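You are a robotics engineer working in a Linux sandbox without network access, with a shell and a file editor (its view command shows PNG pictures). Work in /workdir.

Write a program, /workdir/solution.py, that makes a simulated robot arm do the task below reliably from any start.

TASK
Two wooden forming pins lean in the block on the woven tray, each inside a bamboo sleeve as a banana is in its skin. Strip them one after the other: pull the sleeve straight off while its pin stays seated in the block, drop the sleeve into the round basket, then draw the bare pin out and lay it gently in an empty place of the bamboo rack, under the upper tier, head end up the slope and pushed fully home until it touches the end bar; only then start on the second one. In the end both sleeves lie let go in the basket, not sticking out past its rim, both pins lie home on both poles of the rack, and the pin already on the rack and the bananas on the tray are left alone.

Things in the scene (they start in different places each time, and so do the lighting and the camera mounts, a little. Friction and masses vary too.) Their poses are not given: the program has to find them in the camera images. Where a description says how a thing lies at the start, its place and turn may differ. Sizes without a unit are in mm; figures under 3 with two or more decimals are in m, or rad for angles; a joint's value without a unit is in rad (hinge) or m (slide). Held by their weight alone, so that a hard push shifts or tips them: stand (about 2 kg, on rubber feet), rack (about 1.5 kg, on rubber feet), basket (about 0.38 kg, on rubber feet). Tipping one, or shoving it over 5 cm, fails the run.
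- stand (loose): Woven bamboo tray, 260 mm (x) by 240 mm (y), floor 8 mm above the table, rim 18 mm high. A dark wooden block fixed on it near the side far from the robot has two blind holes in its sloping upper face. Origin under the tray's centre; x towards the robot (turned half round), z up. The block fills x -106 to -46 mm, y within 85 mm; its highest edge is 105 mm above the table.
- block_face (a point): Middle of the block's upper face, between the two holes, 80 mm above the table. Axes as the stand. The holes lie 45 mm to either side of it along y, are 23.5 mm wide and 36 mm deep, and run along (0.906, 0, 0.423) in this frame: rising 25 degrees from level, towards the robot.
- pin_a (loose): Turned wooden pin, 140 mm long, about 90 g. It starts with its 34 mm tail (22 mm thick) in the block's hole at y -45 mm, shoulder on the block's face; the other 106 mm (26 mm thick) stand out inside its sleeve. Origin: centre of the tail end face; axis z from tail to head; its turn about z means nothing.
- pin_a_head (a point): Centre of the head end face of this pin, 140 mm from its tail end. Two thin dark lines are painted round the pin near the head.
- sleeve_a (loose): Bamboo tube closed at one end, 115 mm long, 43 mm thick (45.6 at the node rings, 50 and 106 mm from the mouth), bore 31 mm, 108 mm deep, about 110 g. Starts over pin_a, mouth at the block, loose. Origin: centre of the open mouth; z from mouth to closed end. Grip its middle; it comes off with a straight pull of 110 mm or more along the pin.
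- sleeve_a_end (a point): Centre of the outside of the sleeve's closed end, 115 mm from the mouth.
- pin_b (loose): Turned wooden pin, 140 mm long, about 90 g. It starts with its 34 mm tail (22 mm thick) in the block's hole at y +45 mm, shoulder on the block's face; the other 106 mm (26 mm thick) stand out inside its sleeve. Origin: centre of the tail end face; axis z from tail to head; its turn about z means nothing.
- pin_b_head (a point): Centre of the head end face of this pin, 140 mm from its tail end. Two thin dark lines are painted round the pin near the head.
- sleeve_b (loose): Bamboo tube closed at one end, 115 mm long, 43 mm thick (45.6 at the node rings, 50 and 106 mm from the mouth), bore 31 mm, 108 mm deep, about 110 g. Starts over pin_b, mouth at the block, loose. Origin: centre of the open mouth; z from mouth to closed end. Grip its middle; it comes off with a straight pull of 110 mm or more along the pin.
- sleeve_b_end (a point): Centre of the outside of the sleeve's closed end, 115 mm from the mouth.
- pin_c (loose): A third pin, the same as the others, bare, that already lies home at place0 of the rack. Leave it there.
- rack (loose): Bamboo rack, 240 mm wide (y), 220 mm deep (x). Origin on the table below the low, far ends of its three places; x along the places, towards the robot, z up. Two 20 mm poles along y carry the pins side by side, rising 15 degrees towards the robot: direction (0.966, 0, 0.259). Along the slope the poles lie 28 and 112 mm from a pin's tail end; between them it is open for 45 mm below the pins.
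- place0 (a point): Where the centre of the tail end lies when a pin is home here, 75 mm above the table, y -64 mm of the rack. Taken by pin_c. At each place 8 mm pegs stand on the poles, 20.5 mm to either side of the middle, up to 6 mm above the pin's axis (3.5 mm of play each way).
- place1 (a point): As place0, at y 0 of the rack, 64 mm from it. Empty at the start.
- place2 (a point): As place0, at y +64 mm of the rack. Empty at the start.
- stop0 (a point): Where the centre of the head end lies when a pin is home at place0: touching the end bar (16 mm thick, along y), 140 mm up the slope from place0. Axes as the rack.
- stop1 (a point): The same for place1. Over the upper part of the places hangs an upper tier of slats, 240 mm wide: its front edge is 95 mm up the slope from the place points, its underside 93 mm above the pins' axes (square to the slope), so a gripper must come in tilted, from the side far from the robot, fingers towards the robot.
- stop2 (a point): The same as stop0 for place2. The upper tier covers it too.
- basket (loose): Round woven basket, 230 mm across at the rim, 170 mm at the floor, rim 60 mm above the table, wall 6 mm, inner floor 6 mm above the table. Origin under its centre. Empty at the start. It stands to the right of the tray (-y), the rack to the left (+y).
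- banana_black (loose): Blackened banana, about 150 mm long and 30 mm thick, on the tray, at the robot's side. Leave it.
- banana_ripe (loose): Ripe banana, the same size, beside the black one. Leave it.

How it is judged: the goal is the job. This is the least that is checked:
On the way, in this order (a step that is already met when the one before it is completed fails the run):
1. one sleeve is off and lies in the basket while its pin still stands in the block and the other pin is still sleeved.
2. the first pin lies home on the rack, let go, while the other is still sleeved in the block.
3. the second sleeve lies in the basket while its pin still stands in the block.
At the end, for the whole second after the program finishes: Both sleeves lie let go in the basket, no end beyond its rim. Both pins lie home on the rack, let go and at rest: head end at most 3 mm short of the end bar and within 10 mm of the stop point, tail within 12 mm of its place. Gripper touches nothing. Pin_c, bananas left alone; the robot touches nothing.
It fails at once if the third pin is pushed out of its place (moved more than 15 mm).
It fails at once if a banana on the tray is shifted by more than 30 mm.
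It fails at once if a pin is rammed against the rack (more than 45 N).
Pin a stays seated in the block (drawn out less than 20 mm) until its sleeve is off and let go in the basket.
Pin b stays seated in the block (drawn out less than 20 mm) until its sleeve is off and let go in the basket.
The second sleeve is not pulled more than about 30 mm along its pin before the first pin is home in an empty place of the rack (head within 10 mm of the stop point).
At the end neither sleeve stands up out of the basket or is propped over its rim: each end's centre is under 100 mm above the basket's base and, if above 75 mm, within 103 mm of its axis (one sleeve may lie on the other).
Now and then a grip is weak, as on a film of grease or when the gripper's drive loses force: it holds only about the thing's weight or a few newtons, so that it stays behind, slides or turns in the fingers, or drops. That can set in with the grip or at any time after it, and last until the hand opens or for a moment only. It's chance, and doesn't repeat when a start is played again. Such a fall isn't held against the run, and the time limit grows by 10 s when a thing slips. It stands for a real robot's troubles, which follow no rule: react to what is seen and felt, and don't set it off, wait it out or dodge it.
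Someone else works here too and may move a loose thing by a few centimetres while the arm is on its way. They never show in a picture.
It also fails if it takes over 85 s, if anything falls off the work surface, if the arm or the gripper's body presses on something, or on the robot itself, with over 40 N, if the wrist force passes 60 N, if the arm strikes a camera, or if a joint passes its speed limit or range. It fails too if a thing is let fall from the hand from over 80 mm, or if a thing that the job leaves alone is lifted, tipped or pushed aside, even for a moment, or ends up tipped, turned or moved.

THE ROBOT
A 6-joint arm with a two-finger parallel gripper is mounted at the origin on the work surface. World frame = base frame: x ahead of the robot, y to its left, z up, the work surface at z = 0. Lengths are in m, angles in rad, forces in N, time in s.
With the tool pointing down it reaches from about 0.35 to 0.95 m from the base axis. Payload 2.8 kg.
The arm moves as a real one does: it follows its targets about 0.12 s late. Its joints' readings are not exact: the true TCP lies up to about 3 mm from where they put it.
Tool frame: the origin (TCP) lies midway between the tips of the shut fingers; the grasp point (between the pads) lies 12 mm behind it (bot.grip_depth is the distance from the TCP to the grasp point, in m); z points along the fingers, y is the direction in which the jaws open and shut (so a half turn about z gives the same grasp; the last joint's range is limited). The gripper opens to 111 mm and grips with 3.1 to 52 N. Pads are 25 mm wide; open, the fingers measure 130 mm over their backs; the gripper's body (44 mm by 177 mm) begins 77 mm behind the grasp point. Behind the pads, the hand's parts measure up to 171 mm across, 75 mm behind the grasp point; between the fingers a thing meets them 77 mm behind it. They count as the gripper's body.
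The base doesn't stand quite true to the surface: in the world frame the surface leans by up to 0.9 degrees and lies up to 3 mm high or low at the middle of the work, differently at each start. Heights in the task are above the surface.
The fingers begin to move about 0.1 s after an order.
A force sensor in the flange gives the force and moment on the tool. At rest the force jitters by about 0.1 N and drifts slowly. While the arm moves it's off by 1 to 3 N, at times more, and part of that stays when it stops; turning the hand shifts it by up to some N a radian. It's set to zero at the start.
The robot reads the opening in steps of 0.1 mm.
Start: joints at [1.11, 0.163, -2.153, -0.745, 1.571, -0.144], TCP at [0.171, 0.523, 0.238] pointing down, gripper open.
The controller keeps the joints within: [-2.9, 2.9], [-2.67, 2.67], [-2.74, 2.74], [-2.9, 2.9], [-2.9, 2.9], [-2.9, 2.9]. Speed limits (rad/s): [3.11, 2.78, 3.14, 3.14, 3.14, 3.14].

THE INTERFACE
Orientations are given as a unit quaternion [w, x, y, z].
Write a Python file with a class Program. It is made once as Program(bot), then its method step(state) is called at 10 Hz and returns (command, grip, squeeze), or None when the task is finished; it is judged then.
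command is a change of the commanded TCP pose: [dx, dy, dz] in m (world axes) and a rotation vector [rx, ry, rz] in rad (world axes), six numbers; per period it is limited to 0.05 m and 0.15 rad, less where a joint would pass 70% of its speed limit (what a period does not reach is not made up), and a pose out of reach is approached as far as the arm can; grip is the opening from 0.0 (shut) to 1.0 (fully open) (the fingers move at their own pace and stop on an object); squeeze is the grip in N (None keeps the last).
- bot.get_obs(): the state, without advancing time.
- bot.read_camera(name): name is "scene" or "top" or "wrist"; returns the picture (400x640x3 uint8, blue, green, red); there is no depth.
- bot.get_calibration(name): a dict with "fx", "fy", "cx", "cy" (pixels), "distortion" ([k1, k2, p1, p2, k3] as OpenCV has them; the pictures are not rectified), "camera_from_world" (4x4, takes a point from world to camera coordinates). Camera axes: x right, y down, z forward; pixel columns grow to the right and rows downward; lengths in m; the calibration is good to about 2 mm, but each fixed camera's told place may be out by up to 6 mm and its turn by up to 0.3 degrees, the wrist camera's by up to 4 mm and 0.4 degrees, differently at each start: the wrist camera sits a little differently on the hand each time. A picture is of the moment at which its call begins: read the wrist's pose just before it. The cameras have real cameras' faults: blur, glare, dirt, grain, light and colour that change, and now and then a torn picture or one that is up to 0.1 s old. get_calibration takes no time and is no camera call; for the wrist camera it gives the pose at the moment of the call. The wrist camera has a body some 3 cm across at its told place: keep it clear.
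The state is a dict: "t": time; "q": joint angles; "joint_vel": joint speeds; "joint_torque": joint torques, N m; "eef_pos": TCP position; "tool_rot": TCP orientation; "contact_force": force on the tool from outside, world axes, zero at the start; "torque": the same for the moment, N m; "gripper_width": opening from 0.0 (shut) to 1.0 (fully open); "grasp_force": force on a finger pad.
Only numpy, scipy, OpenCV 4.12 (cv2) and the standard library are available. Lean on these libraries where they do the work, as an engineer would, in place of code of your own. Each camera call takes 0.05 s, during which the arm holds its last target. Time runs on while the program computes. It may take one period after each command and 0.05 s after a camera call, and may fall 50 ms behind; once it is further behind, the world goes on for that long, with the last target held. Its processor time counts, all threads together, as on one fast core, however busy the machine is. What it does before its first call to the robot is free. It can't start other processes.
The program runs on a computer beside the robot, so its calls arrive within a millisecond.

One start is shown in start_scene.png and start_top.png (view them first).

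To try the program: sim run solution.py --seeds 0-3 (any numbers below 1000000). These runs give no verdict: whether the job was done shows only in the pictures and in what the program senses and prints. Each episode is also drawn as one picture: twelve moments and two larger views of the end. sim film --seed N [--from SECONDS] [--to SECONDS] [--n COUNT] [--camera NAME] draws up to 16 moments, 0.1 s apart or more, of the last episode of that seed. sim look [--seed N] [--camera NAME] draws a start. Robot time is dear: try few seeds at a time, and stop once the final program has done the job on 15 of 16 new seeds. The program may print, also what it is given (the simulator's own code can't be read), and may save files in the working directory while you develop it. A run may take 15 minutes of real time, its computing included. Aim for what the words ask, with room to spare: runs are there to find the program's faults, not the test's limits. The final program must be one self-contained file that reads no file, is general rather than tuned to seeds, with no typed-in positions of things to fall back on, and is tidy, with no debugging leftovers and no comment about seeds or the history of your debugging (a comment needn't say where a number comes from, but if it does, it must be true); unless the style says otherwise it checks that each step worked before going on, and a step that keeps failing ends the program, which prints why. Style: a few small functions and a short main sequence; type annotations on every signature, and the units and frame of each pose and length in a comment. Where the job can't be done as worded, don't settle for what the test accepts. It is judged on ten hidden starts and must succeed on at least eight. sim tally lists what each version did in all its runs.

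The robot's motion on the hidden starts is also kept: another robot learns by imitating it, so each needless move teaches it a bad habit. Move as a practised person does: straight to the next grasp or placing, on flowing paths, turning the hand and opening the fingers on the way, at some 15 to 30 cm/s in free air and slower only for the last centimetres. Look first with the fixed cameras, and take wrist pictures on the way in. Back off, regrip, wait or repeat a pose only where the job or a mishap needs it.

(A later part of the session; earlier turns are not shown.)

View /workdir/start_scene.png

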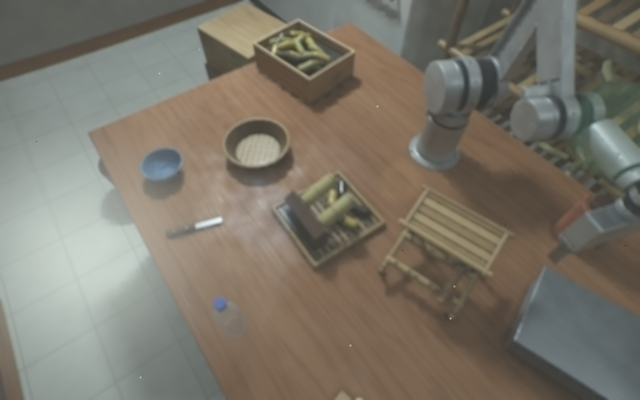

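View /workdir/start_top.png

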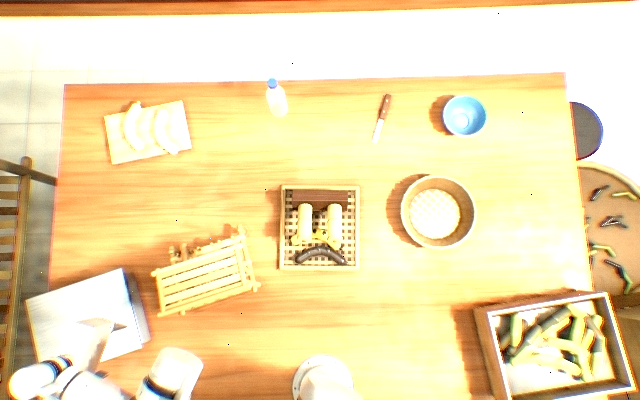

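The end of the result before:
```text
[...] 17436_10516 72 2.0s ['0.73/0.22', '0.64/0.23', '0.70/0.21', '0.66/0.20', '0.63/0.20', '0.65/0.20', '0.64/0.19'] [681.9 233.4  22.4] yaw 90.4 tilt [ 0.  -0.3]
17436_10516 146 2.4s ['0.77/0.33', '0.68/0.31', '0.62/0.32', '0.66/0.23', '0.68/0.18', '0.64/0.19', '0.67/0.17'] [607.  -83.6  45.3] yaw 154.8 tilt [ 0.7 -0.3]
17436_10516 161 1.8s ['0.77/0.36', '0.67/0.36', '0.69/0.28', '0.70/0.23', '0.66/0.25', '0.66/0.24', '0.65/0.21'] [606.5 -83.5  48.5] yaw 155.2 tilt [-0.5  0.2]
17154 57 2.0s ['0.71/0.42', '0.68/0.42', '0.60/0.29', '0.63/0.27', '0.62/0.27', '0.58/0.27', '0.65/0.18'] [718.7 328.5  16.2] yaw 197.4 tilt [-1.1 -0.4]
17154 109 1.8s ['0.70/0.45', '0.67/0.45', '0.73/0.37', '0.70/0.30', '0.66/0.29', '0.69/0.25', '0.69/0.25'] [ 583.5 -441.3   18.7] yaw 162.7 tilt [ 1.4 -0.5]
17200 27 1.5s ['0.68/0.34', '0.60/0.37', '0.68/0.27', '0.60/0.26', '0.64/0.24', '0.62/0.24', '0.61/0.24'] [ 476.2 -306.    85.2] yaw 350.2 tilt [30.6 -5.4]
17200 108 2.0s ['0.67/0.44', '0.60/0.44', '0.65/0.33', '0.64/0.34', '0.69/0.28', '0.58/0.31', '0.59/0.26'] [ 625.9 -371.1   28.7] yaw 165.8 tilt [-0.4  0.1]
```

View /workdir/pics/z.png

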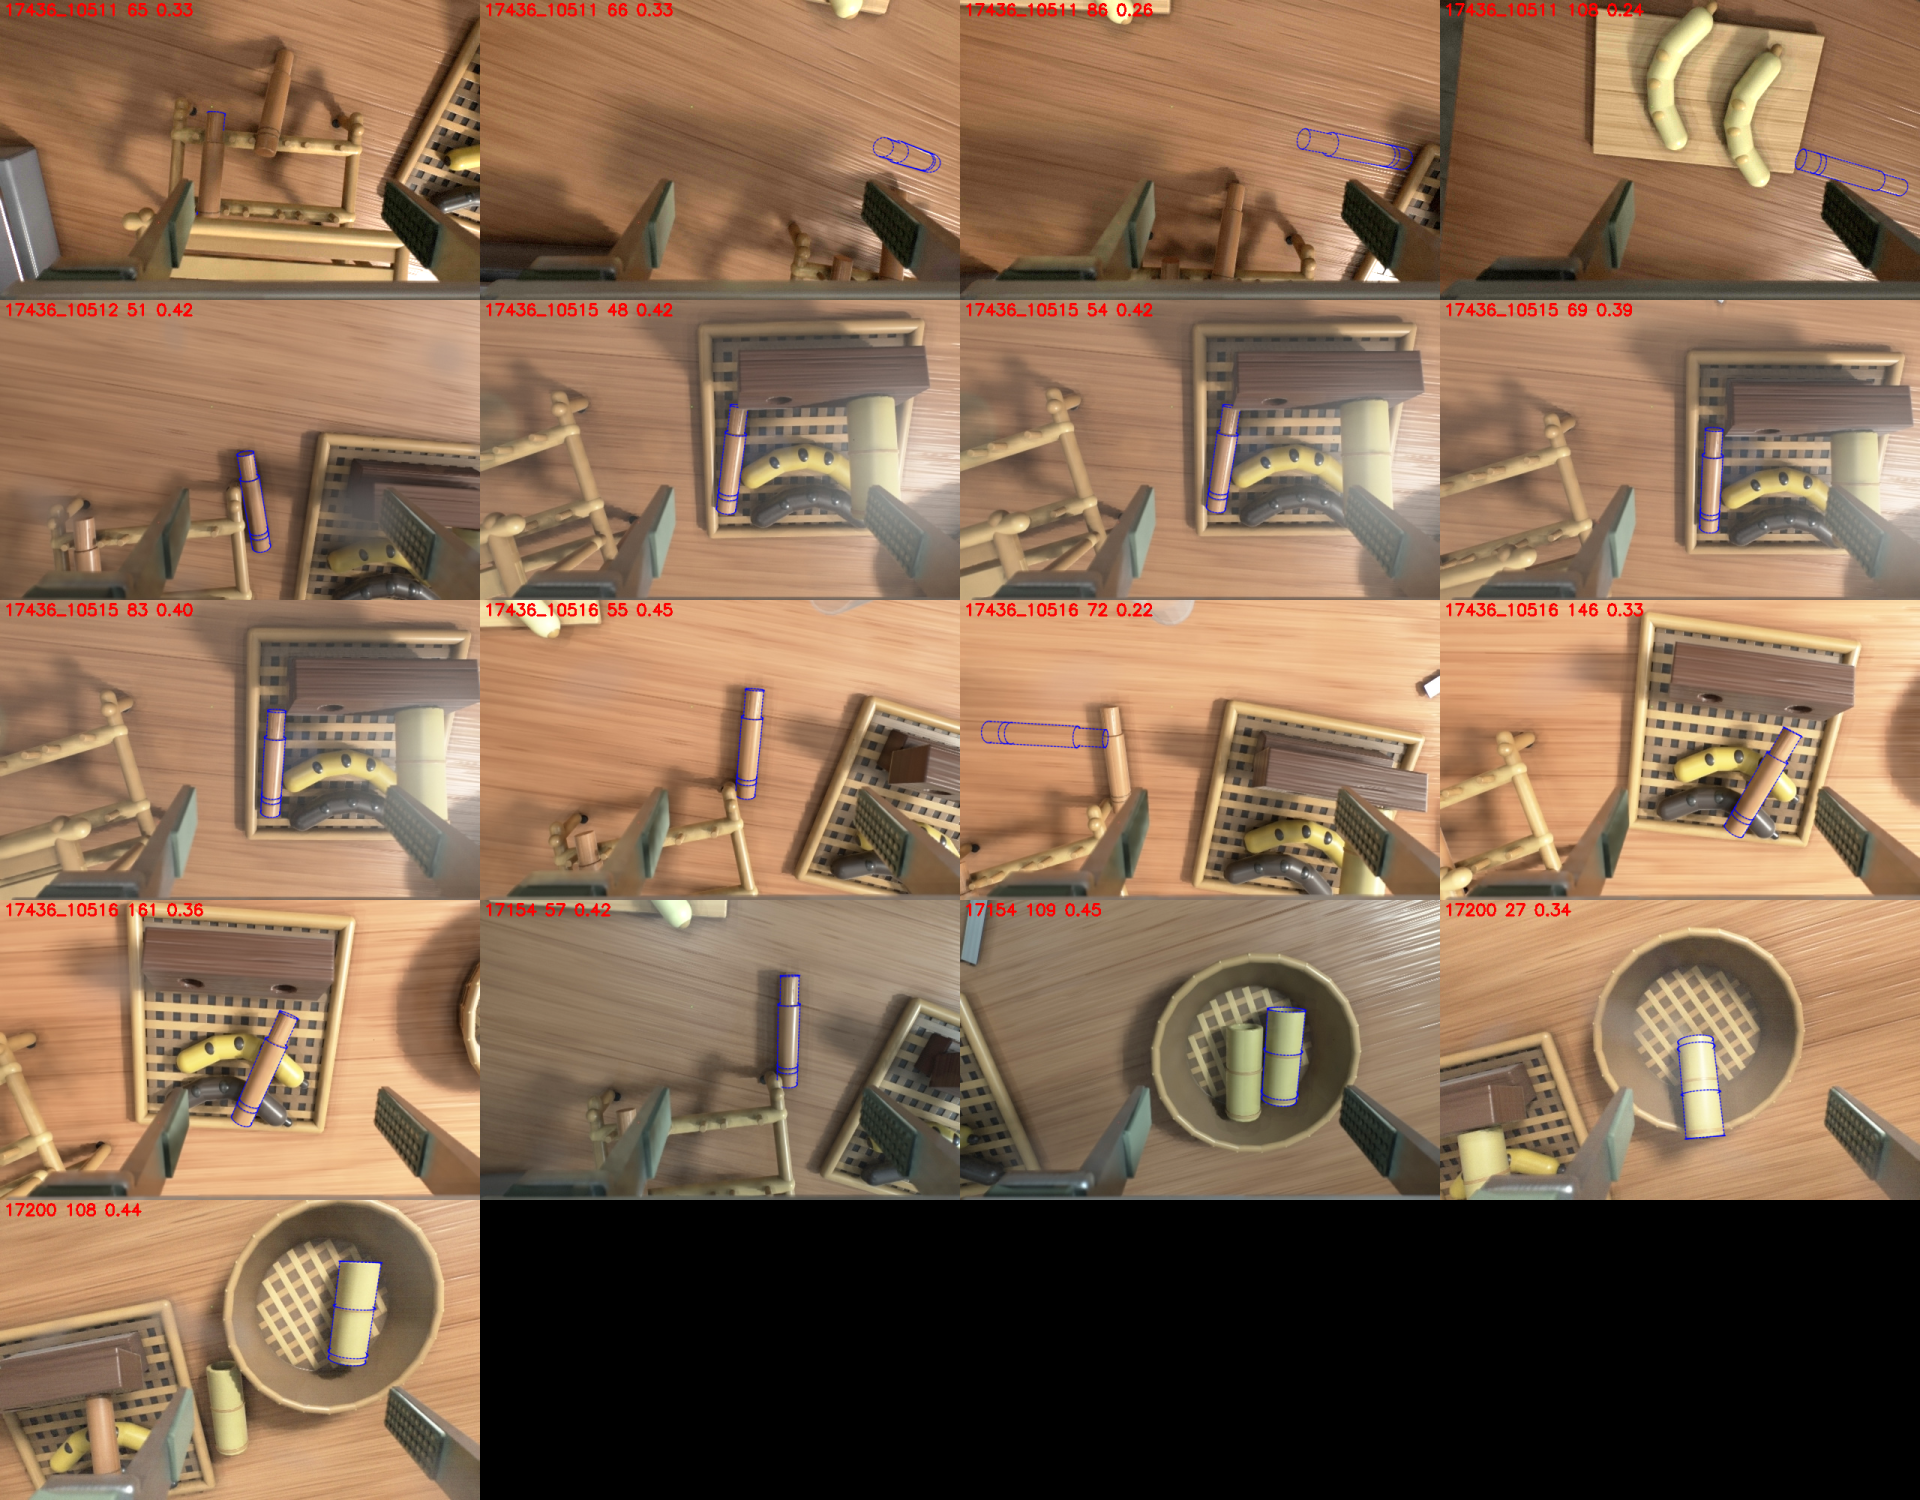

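```bash
cd /workdir && wc -l solution.py && sed -n 1,520p solution.py
```

```bash
cd /workdir && sed -n 520,1100p solution.py
```

```bash
cd /workdir && cat dev/wrap.py dev/inj.py dev/t7.py dev/show.py dev/ed.py; sim tally; ls data | head -50
```

```text
1250 solution.py
"""Strip two sleeved pins: each sleeve goes into the basket, each bare pin home on the rack.

Things are found by matching wire outlines of them to the edges in the pictures: first with the
fixed cameras, then with the wrist camera on every approach. The job is written as generators
that yield one command per period.

Poses are 4x4 matrices. Lengths are in m and angles in rad; only the outline builders take mm.
A pin or sleeve (a "rod") has its x axis along it, from the tail end or the mouth, and z upwards.
A "slope frame" has x up the slope of a hole or rack place, y across it and z square to it.
"""
from __future__ import annotations

from collections import deque
from collections.abc import Callable, Generator, Sequence
from dataclasses import dataclass, field
from itertools import product
from typing import Any

import cv2
import numpy as np
from scipy.ndimage import convolve1d, maximum_filter
from scipy.spatial.distance import cdist
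from scipy.spatial.transform import Rotation, Slerp

cv2.setNumThreads(1)

Array = np.ndarray
Vec = Sequence[float] | Array
Command = tuple[Array, float, float]
Steps = Generator[Command, None, Any]

MM = 0.001
DEG = np.pi / 180
PERIOD = 0.1                                        # s
FULL_OPENING = 0.111                                # m
SQUEEZE, TIGHT = 25.0, 50.0                         # N
FAST, CARRY, BRISK, SLOW = 0.30, 0.26, 0.16, 0.06   # m/s
TURN_RATE = 0.7                                     # rad/s
ATTEMPTS = 7                                        # for each sleeve and pin


class Mishap(Exception):
    """A step did not work and may be tried again."""


class Failure(Exception):
    """The job cannot go on."""


# ------------------------------------------------------------------ geometry

def shift(x: float = 0.0, y: float = 0.0, z: float = 0.0) -> Array:
    """Pure translation, m."""
    pose = np.eye(4)
    pose[:3, 3] = x, y, z
    return pose


def turn(x: float = 0.0, y: float = 0.0, z: float = 0.0) -> Array:
    """Pure rotation by a rotation vector, rad."""
    pose = np.eye(4)
    pose[:3, :3] = cv2.Rodrigues(np.array([x, y, z], float))[0]
    return pose


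def inv(pose: Array) -> Array:
    return np.linalg.inv(pose)


def apply(pose: Array, points: Any) -> Array:
    """Take points (m) from the pose's own frame to its parent frame."""
    return np.asarray(points) @ pose[:3, :3].T + pose[:3, 3]


def unit(vectors: Array) -> Array:
    return vectors / (np.linalg.norm(vectors, axis=-1, keepdims=True) + 1e-12)


def rotvec(pose: Array) -> Array:
    """Rotation vector (rad) of a pose or rotation matrix."""
    return Rotation.from_matrix(pose[:3, :3]).as_rotvec()


def wrap(angle: float) -> float:
    return (angle + np.pi) % (2 * np.pi) - np.pi


def heading(pose: Array) -> float:
    """Direction (rad) of the pose's x axis about the parent's z axis."""
    return float(np.arctan2(pose[1, 0], pose[0, 0]))


def bearing(pose: Array) -> float:
    """Direction (rad) in which a world pose lies from the robot's base."""
    return float(np.arctan2(pose[1, 3], pose[0, 3]))


def unrolled(pose: Array) -> Array:
    """The same position and x axis, with the y axis level."""
    return shift(*pose[:3, 3]) @ turn(z=heading(pose)) @ turn(y=-np.arcsin(np.clip(pose[2, 0], -1, 1)))


def gap(a: Array, b: Array) -> float:
    """Distance (m) between two poses; a turn counts as its arc at 0.1 m."""
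    cosine = ((a[:3, :3] * b[:3, :3]).sum() - 1) / 2
    return float(np.linalg.norm(a[:3, 3] - b[:3, 3]) + 0.1 * np.arccos(np.clip(cosine, -1, 1)))


def blend(a: Array, b: Array, share: float) -> Array:
    """The pose a share of the way from a to b."""
    pose = a @ turn(*share * rotvec(inv(a) @ b))
    pose[:3, 3] = a[:3, 3] + share * (b[:3, 3] - a[:3, 3])
    return pose


OWN = np.eye(4)
BLOCK_FACE = shift(-0.058, 0, 0.080) @ turn(y=-25 * DEG)   # slope frame between the holes, in the stand's frame
RACK_SLOPE = shift(0, 0, 0.075) @ turn(y=-15 * DEG)        # slope frame of place1, in the rack's frame
PIN_HOME = shift(z=-0.0025) @ turn(y=-1.2 * DEG)           # a pin on the poles, in its place's slope frame
HOLES = (-0.045, 0.045)                                    # y in the stand's frame, m
EMPTY_PLACES = (0.0, 0.064)                                # y in the rack's frame, m


# ------------------------------------------------------------------ outlines

@dataclass
class Shape:
    """Outline and solids of a thing in its own frame, m. The builders take mm in the frame `at`."""
    # rows: point, direction, signed radius (0 for a crease; a cylinder's outline lies that far aside)
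    edges: Array = field(default_factory=lambda: np.zeros((0, 7)))
    # rows: end, axis, length, radius
    cylinders: Array = field(default_factory=lambda: np.zeros((0, 8)))
    # pairs: box frame from own frame, half sizes
    boxes: list[tuple[Array, Array]] = field(default_factory=list)

    def line(self, at: Array, *corners: Vec, radius: float = 0.0, step: float = 8.0) -> None:
        for a, b in zip(np.array(corners[:-1], float), np.array(corners[1:], float)):
            count = max(1, round(np.linalg.norm(b - a) / step))
            points = a + np.outer((np.arange(count) + 0.5) / count, b - a)
            rest = np.tile([*at[:3, :3] @ unit(b - a), radius * MM], (count, 1))
            self.edges = np.vstack([self.edges, np.c_[apply(at, points * MM), rest]])

    def cylinder(self, at: Array, a: Vec, b: Vec, radius: float, step: float = 8.0) -> None:
        for side in (-1, 1):
            self.line(at, a, b, radius=side * radius, step=step)
        a, b = apply(at, np.array([a, b]) * MM)
        self.cylinders = np.vstack([self.cylinders, [*a, *unit(b - a), np.linalg.norm(b - a), radius * MM]])

    def ring(self, at: Array, x: float, radius: float, step: float) -> None:
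        """A circle round the x axis."""
        angles = np.linspace(0, 2 * np.pi, round(2 * np.pi * radius / step), endpoint=False)
        cos, sin, zero = np.cos(angles), np.sin(angles), 0 * angles
        points = apply(at, np.c_[x + zero, radius * cos, radius * sin] * MM)
        self.edges = np.vstack([self.edges, np.c_[points, np.c_[zero, -sin, cos] @ at[:3, :3].T, zero]])

    def box(self, at: Array, low: Vec, high: Vec) -> None:
        """A solid without edges of its own."""
        low, high = np.array(low) * MM, np.array(high) * MM
        self.boxes.append((inv(at @ shift(*(low + high) / 2)), (high - low) / 2))

    def hides(self, eye: Array, points: Array) -> Array:
        """Which points the solids hide from the eye (all in the shape's frame, m)."""
        rays = points - eye
        reach = 1 - 1.5 * MM / np.linalg.norm(rays, axis=1)
        axes, length, radius = self.cylinders[:, 3:6], self.cylinders[:, 6], self.cylinders[:, 7] * 0.95
        start = eye - self.cylinders[:, :3]
        along, rate = (start * axes).sum(1), rays @ axes.T + 1e-12
        a = (rays ** 2).sum(1)[:, None] - rate ** 2 + 1e-12
        b = rays @ start.T - rate * along
        root = np.sqrt(np.maximum(b * b - a * ((start ** 2).sum(1) - along ** 2 - radius ** 2), 0))
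        caps = -along / rate, (length - along) / rate
        enter = np.maximum((-b - root) / a, np.minimum(*caps))
        leave = np.minimum((-b + root) / a, np.maximum(*caps))
        hidden = (np.maximum(enter, 0) < np.minimum(leave, reach[:, None])).any(1)
        for frame, half in self.boxes:
            origin, rate = apply(frame, eye), rays @ frame[:3, :3].T + 1e-12
            faces = (0.3 * MM - half - origin) / rate, (half - 0.3 * MM - origin) / rate
            hidden |= np.minimum(*faces).max(1) < np.minimum(np.maximum(*faces).min(1), reach)
        return hidden


def add_pin(shape: Shape, at: Array, step: float = 8.0) -> Shape:
    shape.cylinder(at, (0, 0, 0), (34, 0, 0), 10.8, step)
    shape.cylinder(at, (34, 0, 0), (140, 0, 0), 13, step)
    for x, radius in ((0, 10.8), (34, 13), (113.5, 13), (120.5, 13), (140, 13)):
        shape.ring(at, x, radius, step)
    return shape


def add_sleeve(shape: Shape, at: Array, step: float = 8.0) -> Shape:
    shape.cylinder(at, (0, 0, 0), (115, 0, 0), 21.7, step)
    for x, radius in ((0, 21.7), (50, 22.8), (106, 22.8), (115, 21.7)):
        shape.ring(at, x, radius, step)
    return shape


def block_shape() -> Shape:
    shape = Shape()
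    shape.box(BLOCK_FACE, (-40, -85, -28), (0, 85, 28))
    shape.line(BLOCK_FACE, (0, -85, 28), (0, 85, 28), (-40, 85, 28), (-40, -85, 28), (0, -85, 28), step=5)
    shape.line(BLOCK_FACE, (0, -85, 28), (0, -85, -28), (0, 85, -28), (0, 85, 28))
    shape.box(OWN, (-106, -78, 8), (-55, 78, 42))
    shape.line(OWN, (-60, 78, 42), (-106, 78, 42), (-106, 78, 9), (-106, -78, 9), (-106, -78, 42), (-60, -78, 42))
    return shape


def stand_shape(contents: dict[float, Kind]) -> Shape:
    """The tray and block, with what is to be seen in each hole (keys: y, m)."""
    shape = block_shape()
    rim = [(130, 120, 11.5), (-130, 120, 11.5), (-130, -120, 11.5), (130, -120, 11.5)]
    for a, b in zip(rim, rim[1:] + rim[:1]):
        shape.cylinder(OWN, a, b, 7.5, step=12)
    for y, kind in contents.items():
        kind.add(shape, BLOCK_FACE @ shift(y=y) @ kind.seat)
    return shape


def rack_shape() -> Shape:
    shape = Shape()
    for x, z, half, radius in ((28, -23, 108, 10), (112, -23, 108, 10), (148, 0, 108, 8),
                               (101, 101, 120, 6.5), (215, 101, 120, 6.5)):   # poles, end bar, tier
        shape.cylinder(RACK_SLOPE, (x, -half, z), (x, half, z), radius)
    for y in (-108, 108):   # side rails and legs
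        shape.cylinder(RACK_SLOPE, (-10, y, -23), (195, y, -23), 8)
        shape.cylinder(RACK_SLOPE, (95, y, 100), (215, y, 100), 7)
        shape.cylinder(OWN, (8, y, 8), (8, y, 60), 7.5)
        shape.cylinder(OWN, (184, y, 8), (184, y, 225), 7.5, step=16)
        shape.cylinder(OWN, (145, y, 105), (147, y, 205), 6.5, step=16)
    for x, place, side in product((28, 112), (-64, 0, 64), (-20.5, 20.5)):   # pegs
        shape.cylinder(RACK_SLOPE, (x, place + side, -12), (x, place + side, 6), 4, step=6)
    shape.box(RACK_SLOPE, (101, -108, 96), (215, 108, 100))
    return add_pin(shape, RACK_SLOPE @ shift(y=-0.064) @ PIN_HOME)


def basket_shape() -> Shape:
    shape = Shape()
    rim = [(114 * np.cos(a), 114 * np.sin(a), 56) for a in np.linspace(0, 2 * np.pi, 41)]
    for a, b in zip(rim, rim[1:]):
        shape.cylinder(OWN, a, b, 4.5)
    return shape


def finger_shape(opening: float) -> Shape:
    """Both fingers in the tool frame, at an opening in m."""
    shape = Shape()
    for side, face in ((-1, -0.2), (1, 1.1)):
        at = shift(y=side * opening / 2) @ np.diag([1, side, 1, 1])
        shape.line(at, (12, face, 0), (-12, face, 0), (-12, face, -48), (12, face, -48), (12, face, 0), step=3)
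        shape.line(at, (12.5, 3, 0.5), (12.5, 6.9, 0.5), (12.5, 10.8, -65), step=3)
    return shape


def grasp_at(along: float, lean: float, depth: float) -> Array:
    """TCP in a rod's frame: `along` it and `depth` past its axis (m), fingers leaning (rad) to its far end."""
    return shift(along) @ turn(y=np.pi - lean) @ shift(z=depth)


@dataclass
class Kind:
    """What the sleeves, or the pins, have in common."""
    name: str
    add: Callable[..., Shape]
    length: float    # m
    radius: float    # m
    seat: Array      # its pose at the start, sagging, in its hole's slope frame
    engaged: float   # travel along its axis until it comes free, m
    pull: Array      # the TCP's straight move that draws it well clear, in the hole's slope frame, m
    along: float     # where it is gripped, near its centre of mass, m
    lean: float      # of the fingers, rad

    def __post_init__(self) -> None:
        self.shape = self.add(Shape(), OWN, 4.0)
        self.grasp = grasp_at(self.along, self.lean, 0.016)

    def axis(self, pose: Array, count: int = 9) -> Array:
        """Points along its axis, in the pose's parent frame, m."""
        return apply(pose, np.outer(np.linspace(0, self.length, count), [1, 0, 0]))


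SLEEVE = Kind("sleeve", add_sleeve, 0.115, 0.0217, shift(0.001, 0, -0.0035) @ turn(y=3.5 * DEG),
              0.105, np.array([0.145, 0, -0.002]), 0.066, 0.0)
PIN = Kind("pin", add_pin, 0.140, 0.013, turn(y=2.5 * DEG) @ shift(-0.034, 0, -0.0007),
           0.034, np.array([0.080, 0, 0.001]), 0.073, 15 * DEG)
BLOCK = block_shape()


# -------------------------------------------------------------------- vision

class View:
    """One rectified picture, prepared for matching edges."""

    def __init__(self, picture: Array, told: dict[str, Any], tcp: Array = OWN) -> None:
        self.matrix = np.array([[told["fx"], 0, told["cx"]], [0, told["fy"], told["cy"]], [0, 0, 1]])
        self.camera_from_world = np.asarray(told["camera_from_world"])
        self.tcp = self.tcp_before = tcp                     # world frame: at the call, and a period earlier
        self.solids: list[tuple[Shape, Array]] = []          # things that may be in the way, with world poses
        self.clear = np.zeros(picture.shape[:2], np.uint8)   # 0 where the picture is not to be used
        self.clear[4:-4, 4:-4] = 1
        self.blurred: dict[float, Array] = {}
        if np.any(told["distortion"]):
            picture = cv2.undistort(picture, self.matrix, np.asarray(told["distortion"]))
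        # Brightness and two colour contrasts, on a log scale, each in units of its own grain.
        levels = np.log(np.arange(256) + 0.15 * picture[::8, ::8].mean() + 1).astype(np.float32)
        mixing = np.array([[0.2, 0.5, 0.3], [0, 1, -1], [1, -0.5, -0.5]])
        colour = cv2.GaussianBlur(cv2.transform(cv2.LUT(picture, levels), mixing), (0, 0), 0.8)
        grain = np.abs(colour[1::6, 1::6] - colour[:-1:6, :-1:6]).reshape(-1, 3)
        self.colour = cv2.transform(colour, np.diag(1 / (np.percentile(grain, 70, axis=0) + 0.001)))

    def project(self, points: Array) -> Array:
        """Pixels of points given in the camera's frame, m."""
        return points[:, :2] / np.maximum(points[:, 2:], 0.01) * self.matrix.diagonal()[:2] + self.matrix[:2, 2]

    def cover(self, points: Array) -> None:
        """Leave out the part of the picture within the hull of these points (world, m)."""
        pixels = self.project(apply(self.camera_from_world, points))
        cv2.fillConvexPoly(self.clear, cv2.convexHull(pixels.astype(np.int32)), 0)

    def directions(self, blur: float) -> Array:
        """Edge direction at each pixel as (cos, sin) of twice its angle, faded where edges are weak."""
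        if blur not in self.blurred:
            dx, dy = (cv2.Sobel(self.colour, -1, *order, scale=1 / 8) for order in ((1, 0), (0, 1)))
            xx, yy, xy = (cv2.transform(p, np.ones((1, 3))) for p in (dx * dx, dy * dy, dx * dy))
            weight = self.clear / (xx + yy + 8)
            self.blurred[blur] = cv2.GaussianBlur(cv2.merge([(xx - yy) * weight, 2 * xy * weight]), (0, 0), blur)
        return self.blurred[blur]

    def outline(self, shape: Shape, pose: Array, clip: bool = True) -> tuple[Array, Array, Array]:
        """Visible edge points (shape's frame, m) of a shape at a world pose, their pixels and their normals."""
        camera = self.camera_from_world @ pose
        eye = inv(camera)[:3, 3]
        points, along = shape.edges[:, :3], shape.edges[:, 3:6]
        points = points + shape.edges[:, 6:] * unit(np.cross(along, points - eye))
        pixels = self.project(apply(camera, points))
        tangents = unit(self.project(apply(camera, points + along * MM)) - pixels)
        keep = apply(camera, points)[:, 2] > 0.04
        if clip:
            column, row = np.clip(pixels, 0, np.array(self.clear.shape[::-1]) - 1).astype(int).T
            keep &= self.clear[row, column] > 0
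        for solid, place in [(shape, pose), *(self.solids if clip else [])]:
            frame = inv(place) @ pose
            keep[keep] = ~solid.hides(apply(frame, eye), apply(frame, points[keep]))
        return points[keep], pixels[keep], tangents[keep] @ [[0, 1], [-1, 0]]

    def edges_near(self, pixels: Array, normals: Array, reach: int) -> tuple[Array, Array]:
        """Offsets (pixels, along the normals) and strengths (0 to 1) of the edges near each pixel."""
        steps = np.arange(-reach - 2, reach + 3)
        across = pixels[:, None] + normals[:, None] * steps[:, None]
        tangents = (normals @ [[0, 1], [-1, 0]])[:, None]
        strips = [cv2.remap(self.colour, (across + k * tangents).astype(np.float32), None, cv2.INTER_LINEAR,
                            borderMode=cv2.BORDER_REPLICATE) for k in (-2, 0, 2)]
        profile = sum(strips) / 3
        slope = np.linalg.norm(profile[:, 2:] - profile[:, :-2], axis=2) / 2
        askew = np.linalg.norm(strips[2] - strips[0], axis=2)[:, 2:-2] / 4
        left, mid, right = slope[:, :-2], slope[:, 1:-1], slope[:, 2:]
        peak = (mid > left) & (mid >= right)
        offsets = steps[2:-2] + peak * (right - left) / (2 * np.maximum(2 * mid - left - right, 1e-6))
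        return offsets, peak * mid ** 2 / (mid ** 2 + 6 * askew ** 2 + 4)


@dataclass
class Match:
    pose: Array      # world frame
    quality: float   # mean strength of the edges found on the outline, 0 to 1
    count: int       # outline points in view

    @property
    def score(self) -> float:
        return self.quality * self.count / (self.count + 30)


def fit(views: Sequence[View], shape: Shape, pose: Array, slack: Vec, reaches: Sequence[int]) -> Match:
    """Pull an outline from a world pose onto the nearest edges, looking `reaches` pixels far in turn.
    `slack` is the pose's uncertainty along and about its own axes, m and rad."""
    prior, moved = np.diag(1 / np.square(slack)), np.zeros(6)
    for reach in reaches:
        rows = []
        for view in views:
            points, pixels, normals = view.outline(shape, pose)
            if len(points):
                camera = view.camera_from_world @ pose
                seen = apply(camera, points)
                rate = normals * view.matrix.diagonal()[:2] / seen[:, 2:]
                rate = np.c_[rate, -(rate * seen[:, :2]).sum(1) / seen[:, 2]] @ camera[:3, :3]
                rows.append((np.c_[rate, np.cross(points, rate)], *view.edges_near(pixels, normals, reach)))
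        if not rows:
            return Match(pose, 0.0, 0)
        jacobian, offsets, strength = map(np.concatenate, zip(*rows))
        change = np.zeros(6)
        for spread in np.geomspace(reach / 2, max(reach / 7, 0.8), 6):
            likely = strength * np.exp(-0.5 * ((offsets - (jacobian @ change)[:, None]) / spread) ** 2)
            weight = likely / (likely.sum(1, keepdims=True) + 0.3) / (2 * spread) ** 2
            change = np.linalg.solve(jacobian.T * weight.sum(1) @ jacobian + prior,
                                     jacobian.T @ (weight * offsets).sum(1) - prior @ moved)
        pose, moved = pose @ shift(*change[:3]) @ turn(*change[3:]), moved + change
    return Match(pose, float(likely.max(1).mean()), len(likely))


def best_fit(views: Sequence[View], shape: Shape, guesses: Sequence[Array], slack: Vec,
             reaches: Sequence[int], favour: float = 1.1) -> Match:
    """The best of the fits from several world poses; the first one's score counts `favour` times."""
    first = fit(views, shape, guesses[0], slack, reaches)
    rivals = [fit(views, shape, guess, slack, reaches) for guess in guesses[1:] if gap(guess, first.pose) > 0.006]
    return max([first, *(m for m in rivals if m.score > favour * first.score)], key=lambda m: m.score)


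def lattice(across: Vec, along: Vec, step: float) -> Array:
    """A grid of offsets that spans plus and minus two vectors (world, m)."""
    a, b = (np.outer(np.linspace(-1, 1, 2 * round(np.linalg.norm(v) / step) + 1), v) for v in (across, along))
    return a[:, None] + b


def search(views: Sequence[View], shape: Shape, starts: Sequence[Array], offsets: Array,
           blur: float, keep: int = 1) -> list[Array]:
    """The world poses that line up best with the edges, among the starts moved by a grid of offsets (world, m)."""
    grid = offsets.reshape(-1, 3)
    scores = np.zeros((len(starts), len(grid)), np.float32)
    for (score, start), view in product(zip(scores, starts), views):
        points, _, normals = view.outline(shape, start, clip=False)
        if len(points):
            some = np.linspace(0, len(points) - 1, min(len(points), 120)).astype(int)
            lens = view.matrix @ view.camera_from_world[:3]
            here = np.float32(apply(lens @ start, points[some])).T[:, :, None]
            u, v, depth = here + np.float32(np.einsum("ij,kj->ik", lens[:, :3], grid))[:, None]
            found = cv2.remap(view.directions(blur), u / depth, v / depth, cv2.INTER_NEAREST)
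            x, y = np.float32(normals[some].T)
            for channel, expected in enumerate((x * x - y * y, 2 * x * y)):
                score += np.einsum("i,ij->j", expected, found[..., channel]) / len(some)
    scores = scores.reshape(len(starts), *offsets.shape[:-1])
    peaks = np.flatnonzero(scores == maximum_filter(scores, 3))
    best = peaks[np.argsort(-scores.flat[peaks])[:keep]]
    return [shift(*grid[i % len(grid)]) @ starts[i // len(grid)] for i in best]


class Estimate:
    """A pose that follows its latest sightings and ignores a stray one."""

    def __init__(self, pose: Array) -> None:
        self.pose = pose
        self.latest = deque([pose, pose], maxlen=3)
        self.sightings = 0

    def add(self, pose: Array) -> None:
        self.latest.append(pose)
        self.sightings += 1
        self.pose = min(reversed(self.latest), key=lambda a: sum(gap(a, b) for b in self.latest))


class Fixture(Estimate):
    """The stand, the rack or the basket, with its pose in the world frame."""

    def __init__(self, name: str, shape: Shape, views: Sequence[View], middle: Vec, half: Vec, yaws: Vec) -> None:
        """Find it in the fixed cameras, within `half` of `middle` (world x and y, m)."""
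        starts = [shift(*middle) @ turn(z=yaw) for yaw in yaws]
        guesses = search(views, shape, starts, lattice((half[0], 0, 0), (0, half[1], 0), 0.008), blur=1.5, keep=3)
        match = best_fit(views, shape, guesses, (0.01, 0.01, 0.003, 0.005, 0.005, 0.08), (4, 3))
        if match.quality < 0.12:
            raise Failure(f"the {name} is not to be seen")
        super().__init__(match.pose)
        self.name, self.shape = name, shape
        self.turns = np.arange(-12, 13, 4) * DEG if len(yaws) > 1 else [0.0]

    def track(self, view: View) -> Array | None:
        """Its world pose in a wrist picture, also if someone has moved it; None if it is not seen."""
        enough = min(100, len(self.shape.edges) // 3)
        if len(view.outline(self.shape, self.pose)[0]) < enough:
            return None
        level = shift(*self.pose[:3, 3]) @ turn(z=heading(self.pose))
        starts = [level @ turn(z=angle) for angle in self.turns]
        moved = search([view], self.shape, starts, lattice((0.065, 0, 0), (0, 0.065, 0), 0.005), blur=4)
        match = best_fit([view], self.shape, [level, *moved], (0.02, 0.02, 0.005, 0.008, 0.008, 0.1), (14, 7, 4))
        if match.quality < 0.22 or match.count < enough:
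            return None
        # A picture may be up to a period old; if that explains a jump, the thing has not moved.
        undone = [blend(view.tcp, view.tcp_before, age) @ inv(view.tcp) @ match.pose for age in np.linspace(0, 1, 9)]
        stale = min(undone, key=lambda pose: gap(pose, self.pose))
        self.add(stale if 2 * gap(stale, self.pose) < gap(match.pose, self.pose) else match.pose)
        return match.pose


def see_in_hole(view: View, kind: Kind, hole: Array, expected: Array) -> Match:
    """A rod in a hole (slope frame, world), seated or partly drawn; `expected` is in the hole's frame."""
    middle = hole @ shift(kind.engaged / 2) @ kind.seat
    offsets = lattice(hole[:3, 0] * kind.engaged / 2, hole[:3, 2] * 0.003, 0.002)
    drawn = search([view], kind.shape, [middle @ turn(y=sag * DEG) for sag in (0, 3, 7)], offsets, blur=4)
    slack = (0.003, 0.001, 0.001, 1e-4, 0.015, 0.02)
    return best_fit([view], kind.shape, [hole @ expected, *drawn], slack, (10, 6, 3), favour=1.25)


def see_in_hand(view: View, kind: Kind, gripped: Array) -> Match:
    """A rod between the fingers. One picture tells its pitch poorly, so it is taken to have
    turned from how it was `gripped` (tool frame) only if that fits much better."""
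    pads, pose = view.tcp @ shift(z=-0.012), view.tcp @ gripped
    slid = search([view], kind.shape, [pose], lattice(pose[:3, 0] * 0.05, pose[:3, 2] * 0.001, 0.001), blur=2.5, keep=2)
    fits = [fit([view], kind.shape, guess, (0.004, 0.0005, 0.0015, 1e-4, 0.02, 0.004), (10, 6, 3)) for guess in [pose, *slid]]
    straight = max(fits, key=lambda m: m.score * (1.2 if gap(m.pose, pose) < 0.012 else 1.0))
    if straight.quality > 0.3:
        return straight
    starts = [pads @ turn(y=angle * DEG) @ inv(pads) @ pose for angle in range(-84, 85, 7)]
    guesses = search([view], kind.shape, starts, lattice(pads[:3, 0] * 0.05, pads[:3, 2] * 0.03, 0.003), blur=2.5, keep=4)
    between = [guess for guess in guesses if np.abs(kind.axis(inv(pads) @ guess, 30)[:, ::2]).max(1).min() < 0.02]
    fits = [fit([view], kind.shape, guess, (0.005, 0.0005, 0.004, 1e-4, 0.08, 0.004), (10, 6, 3)) for guess in between]
    return max([straight, *(m for m in fits if m.score > 1.5 * straight.score)], key=lambda m: m.score)


def see_lying(view: View, kind: Kind, expected: Array) -> Match:
    """A free rod near a world pose."""
    return fit([view], kind.shape, unrolled(expected), (0.01, 0.01, 0.006, 1e-4, 0.08, 0.1), (14, 7, 3))


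def rod_likeness(view: View, kind: Kind, plane: Array, cells: int, cell: float) -> Array:
    """For a square grid (cells of `cell` m) centred in the xy plane of a world frame: how much the picture
    looks like the middle of a rod along x, which is smooth lengthwise and has two sides and two ends."""
    corner = plane @ shift(-cells * cell / 2, -cells * cell / 2)
    warp = (view.matrix @ (view.camera_from_world @ corner)[:3])[:, [0, 1, 3]] * [cell, cell, 1]
    colour, clear = (cv2.warpPerspective(image, warp, (cells, cells), flags=cv2.INTER_LINEAR | cv2.WARP_INVERSE_MAP)
                     for image in (view.colour, view.clear))
    radius, length = round(kind.radius / cell), round(kind.length / cell)

    def change(steps: int, axis: int) -> Array:
        return (np.roll(colour, steps, axis) - np.roll(colour, -steps, axis)) * clear[..., None]
```

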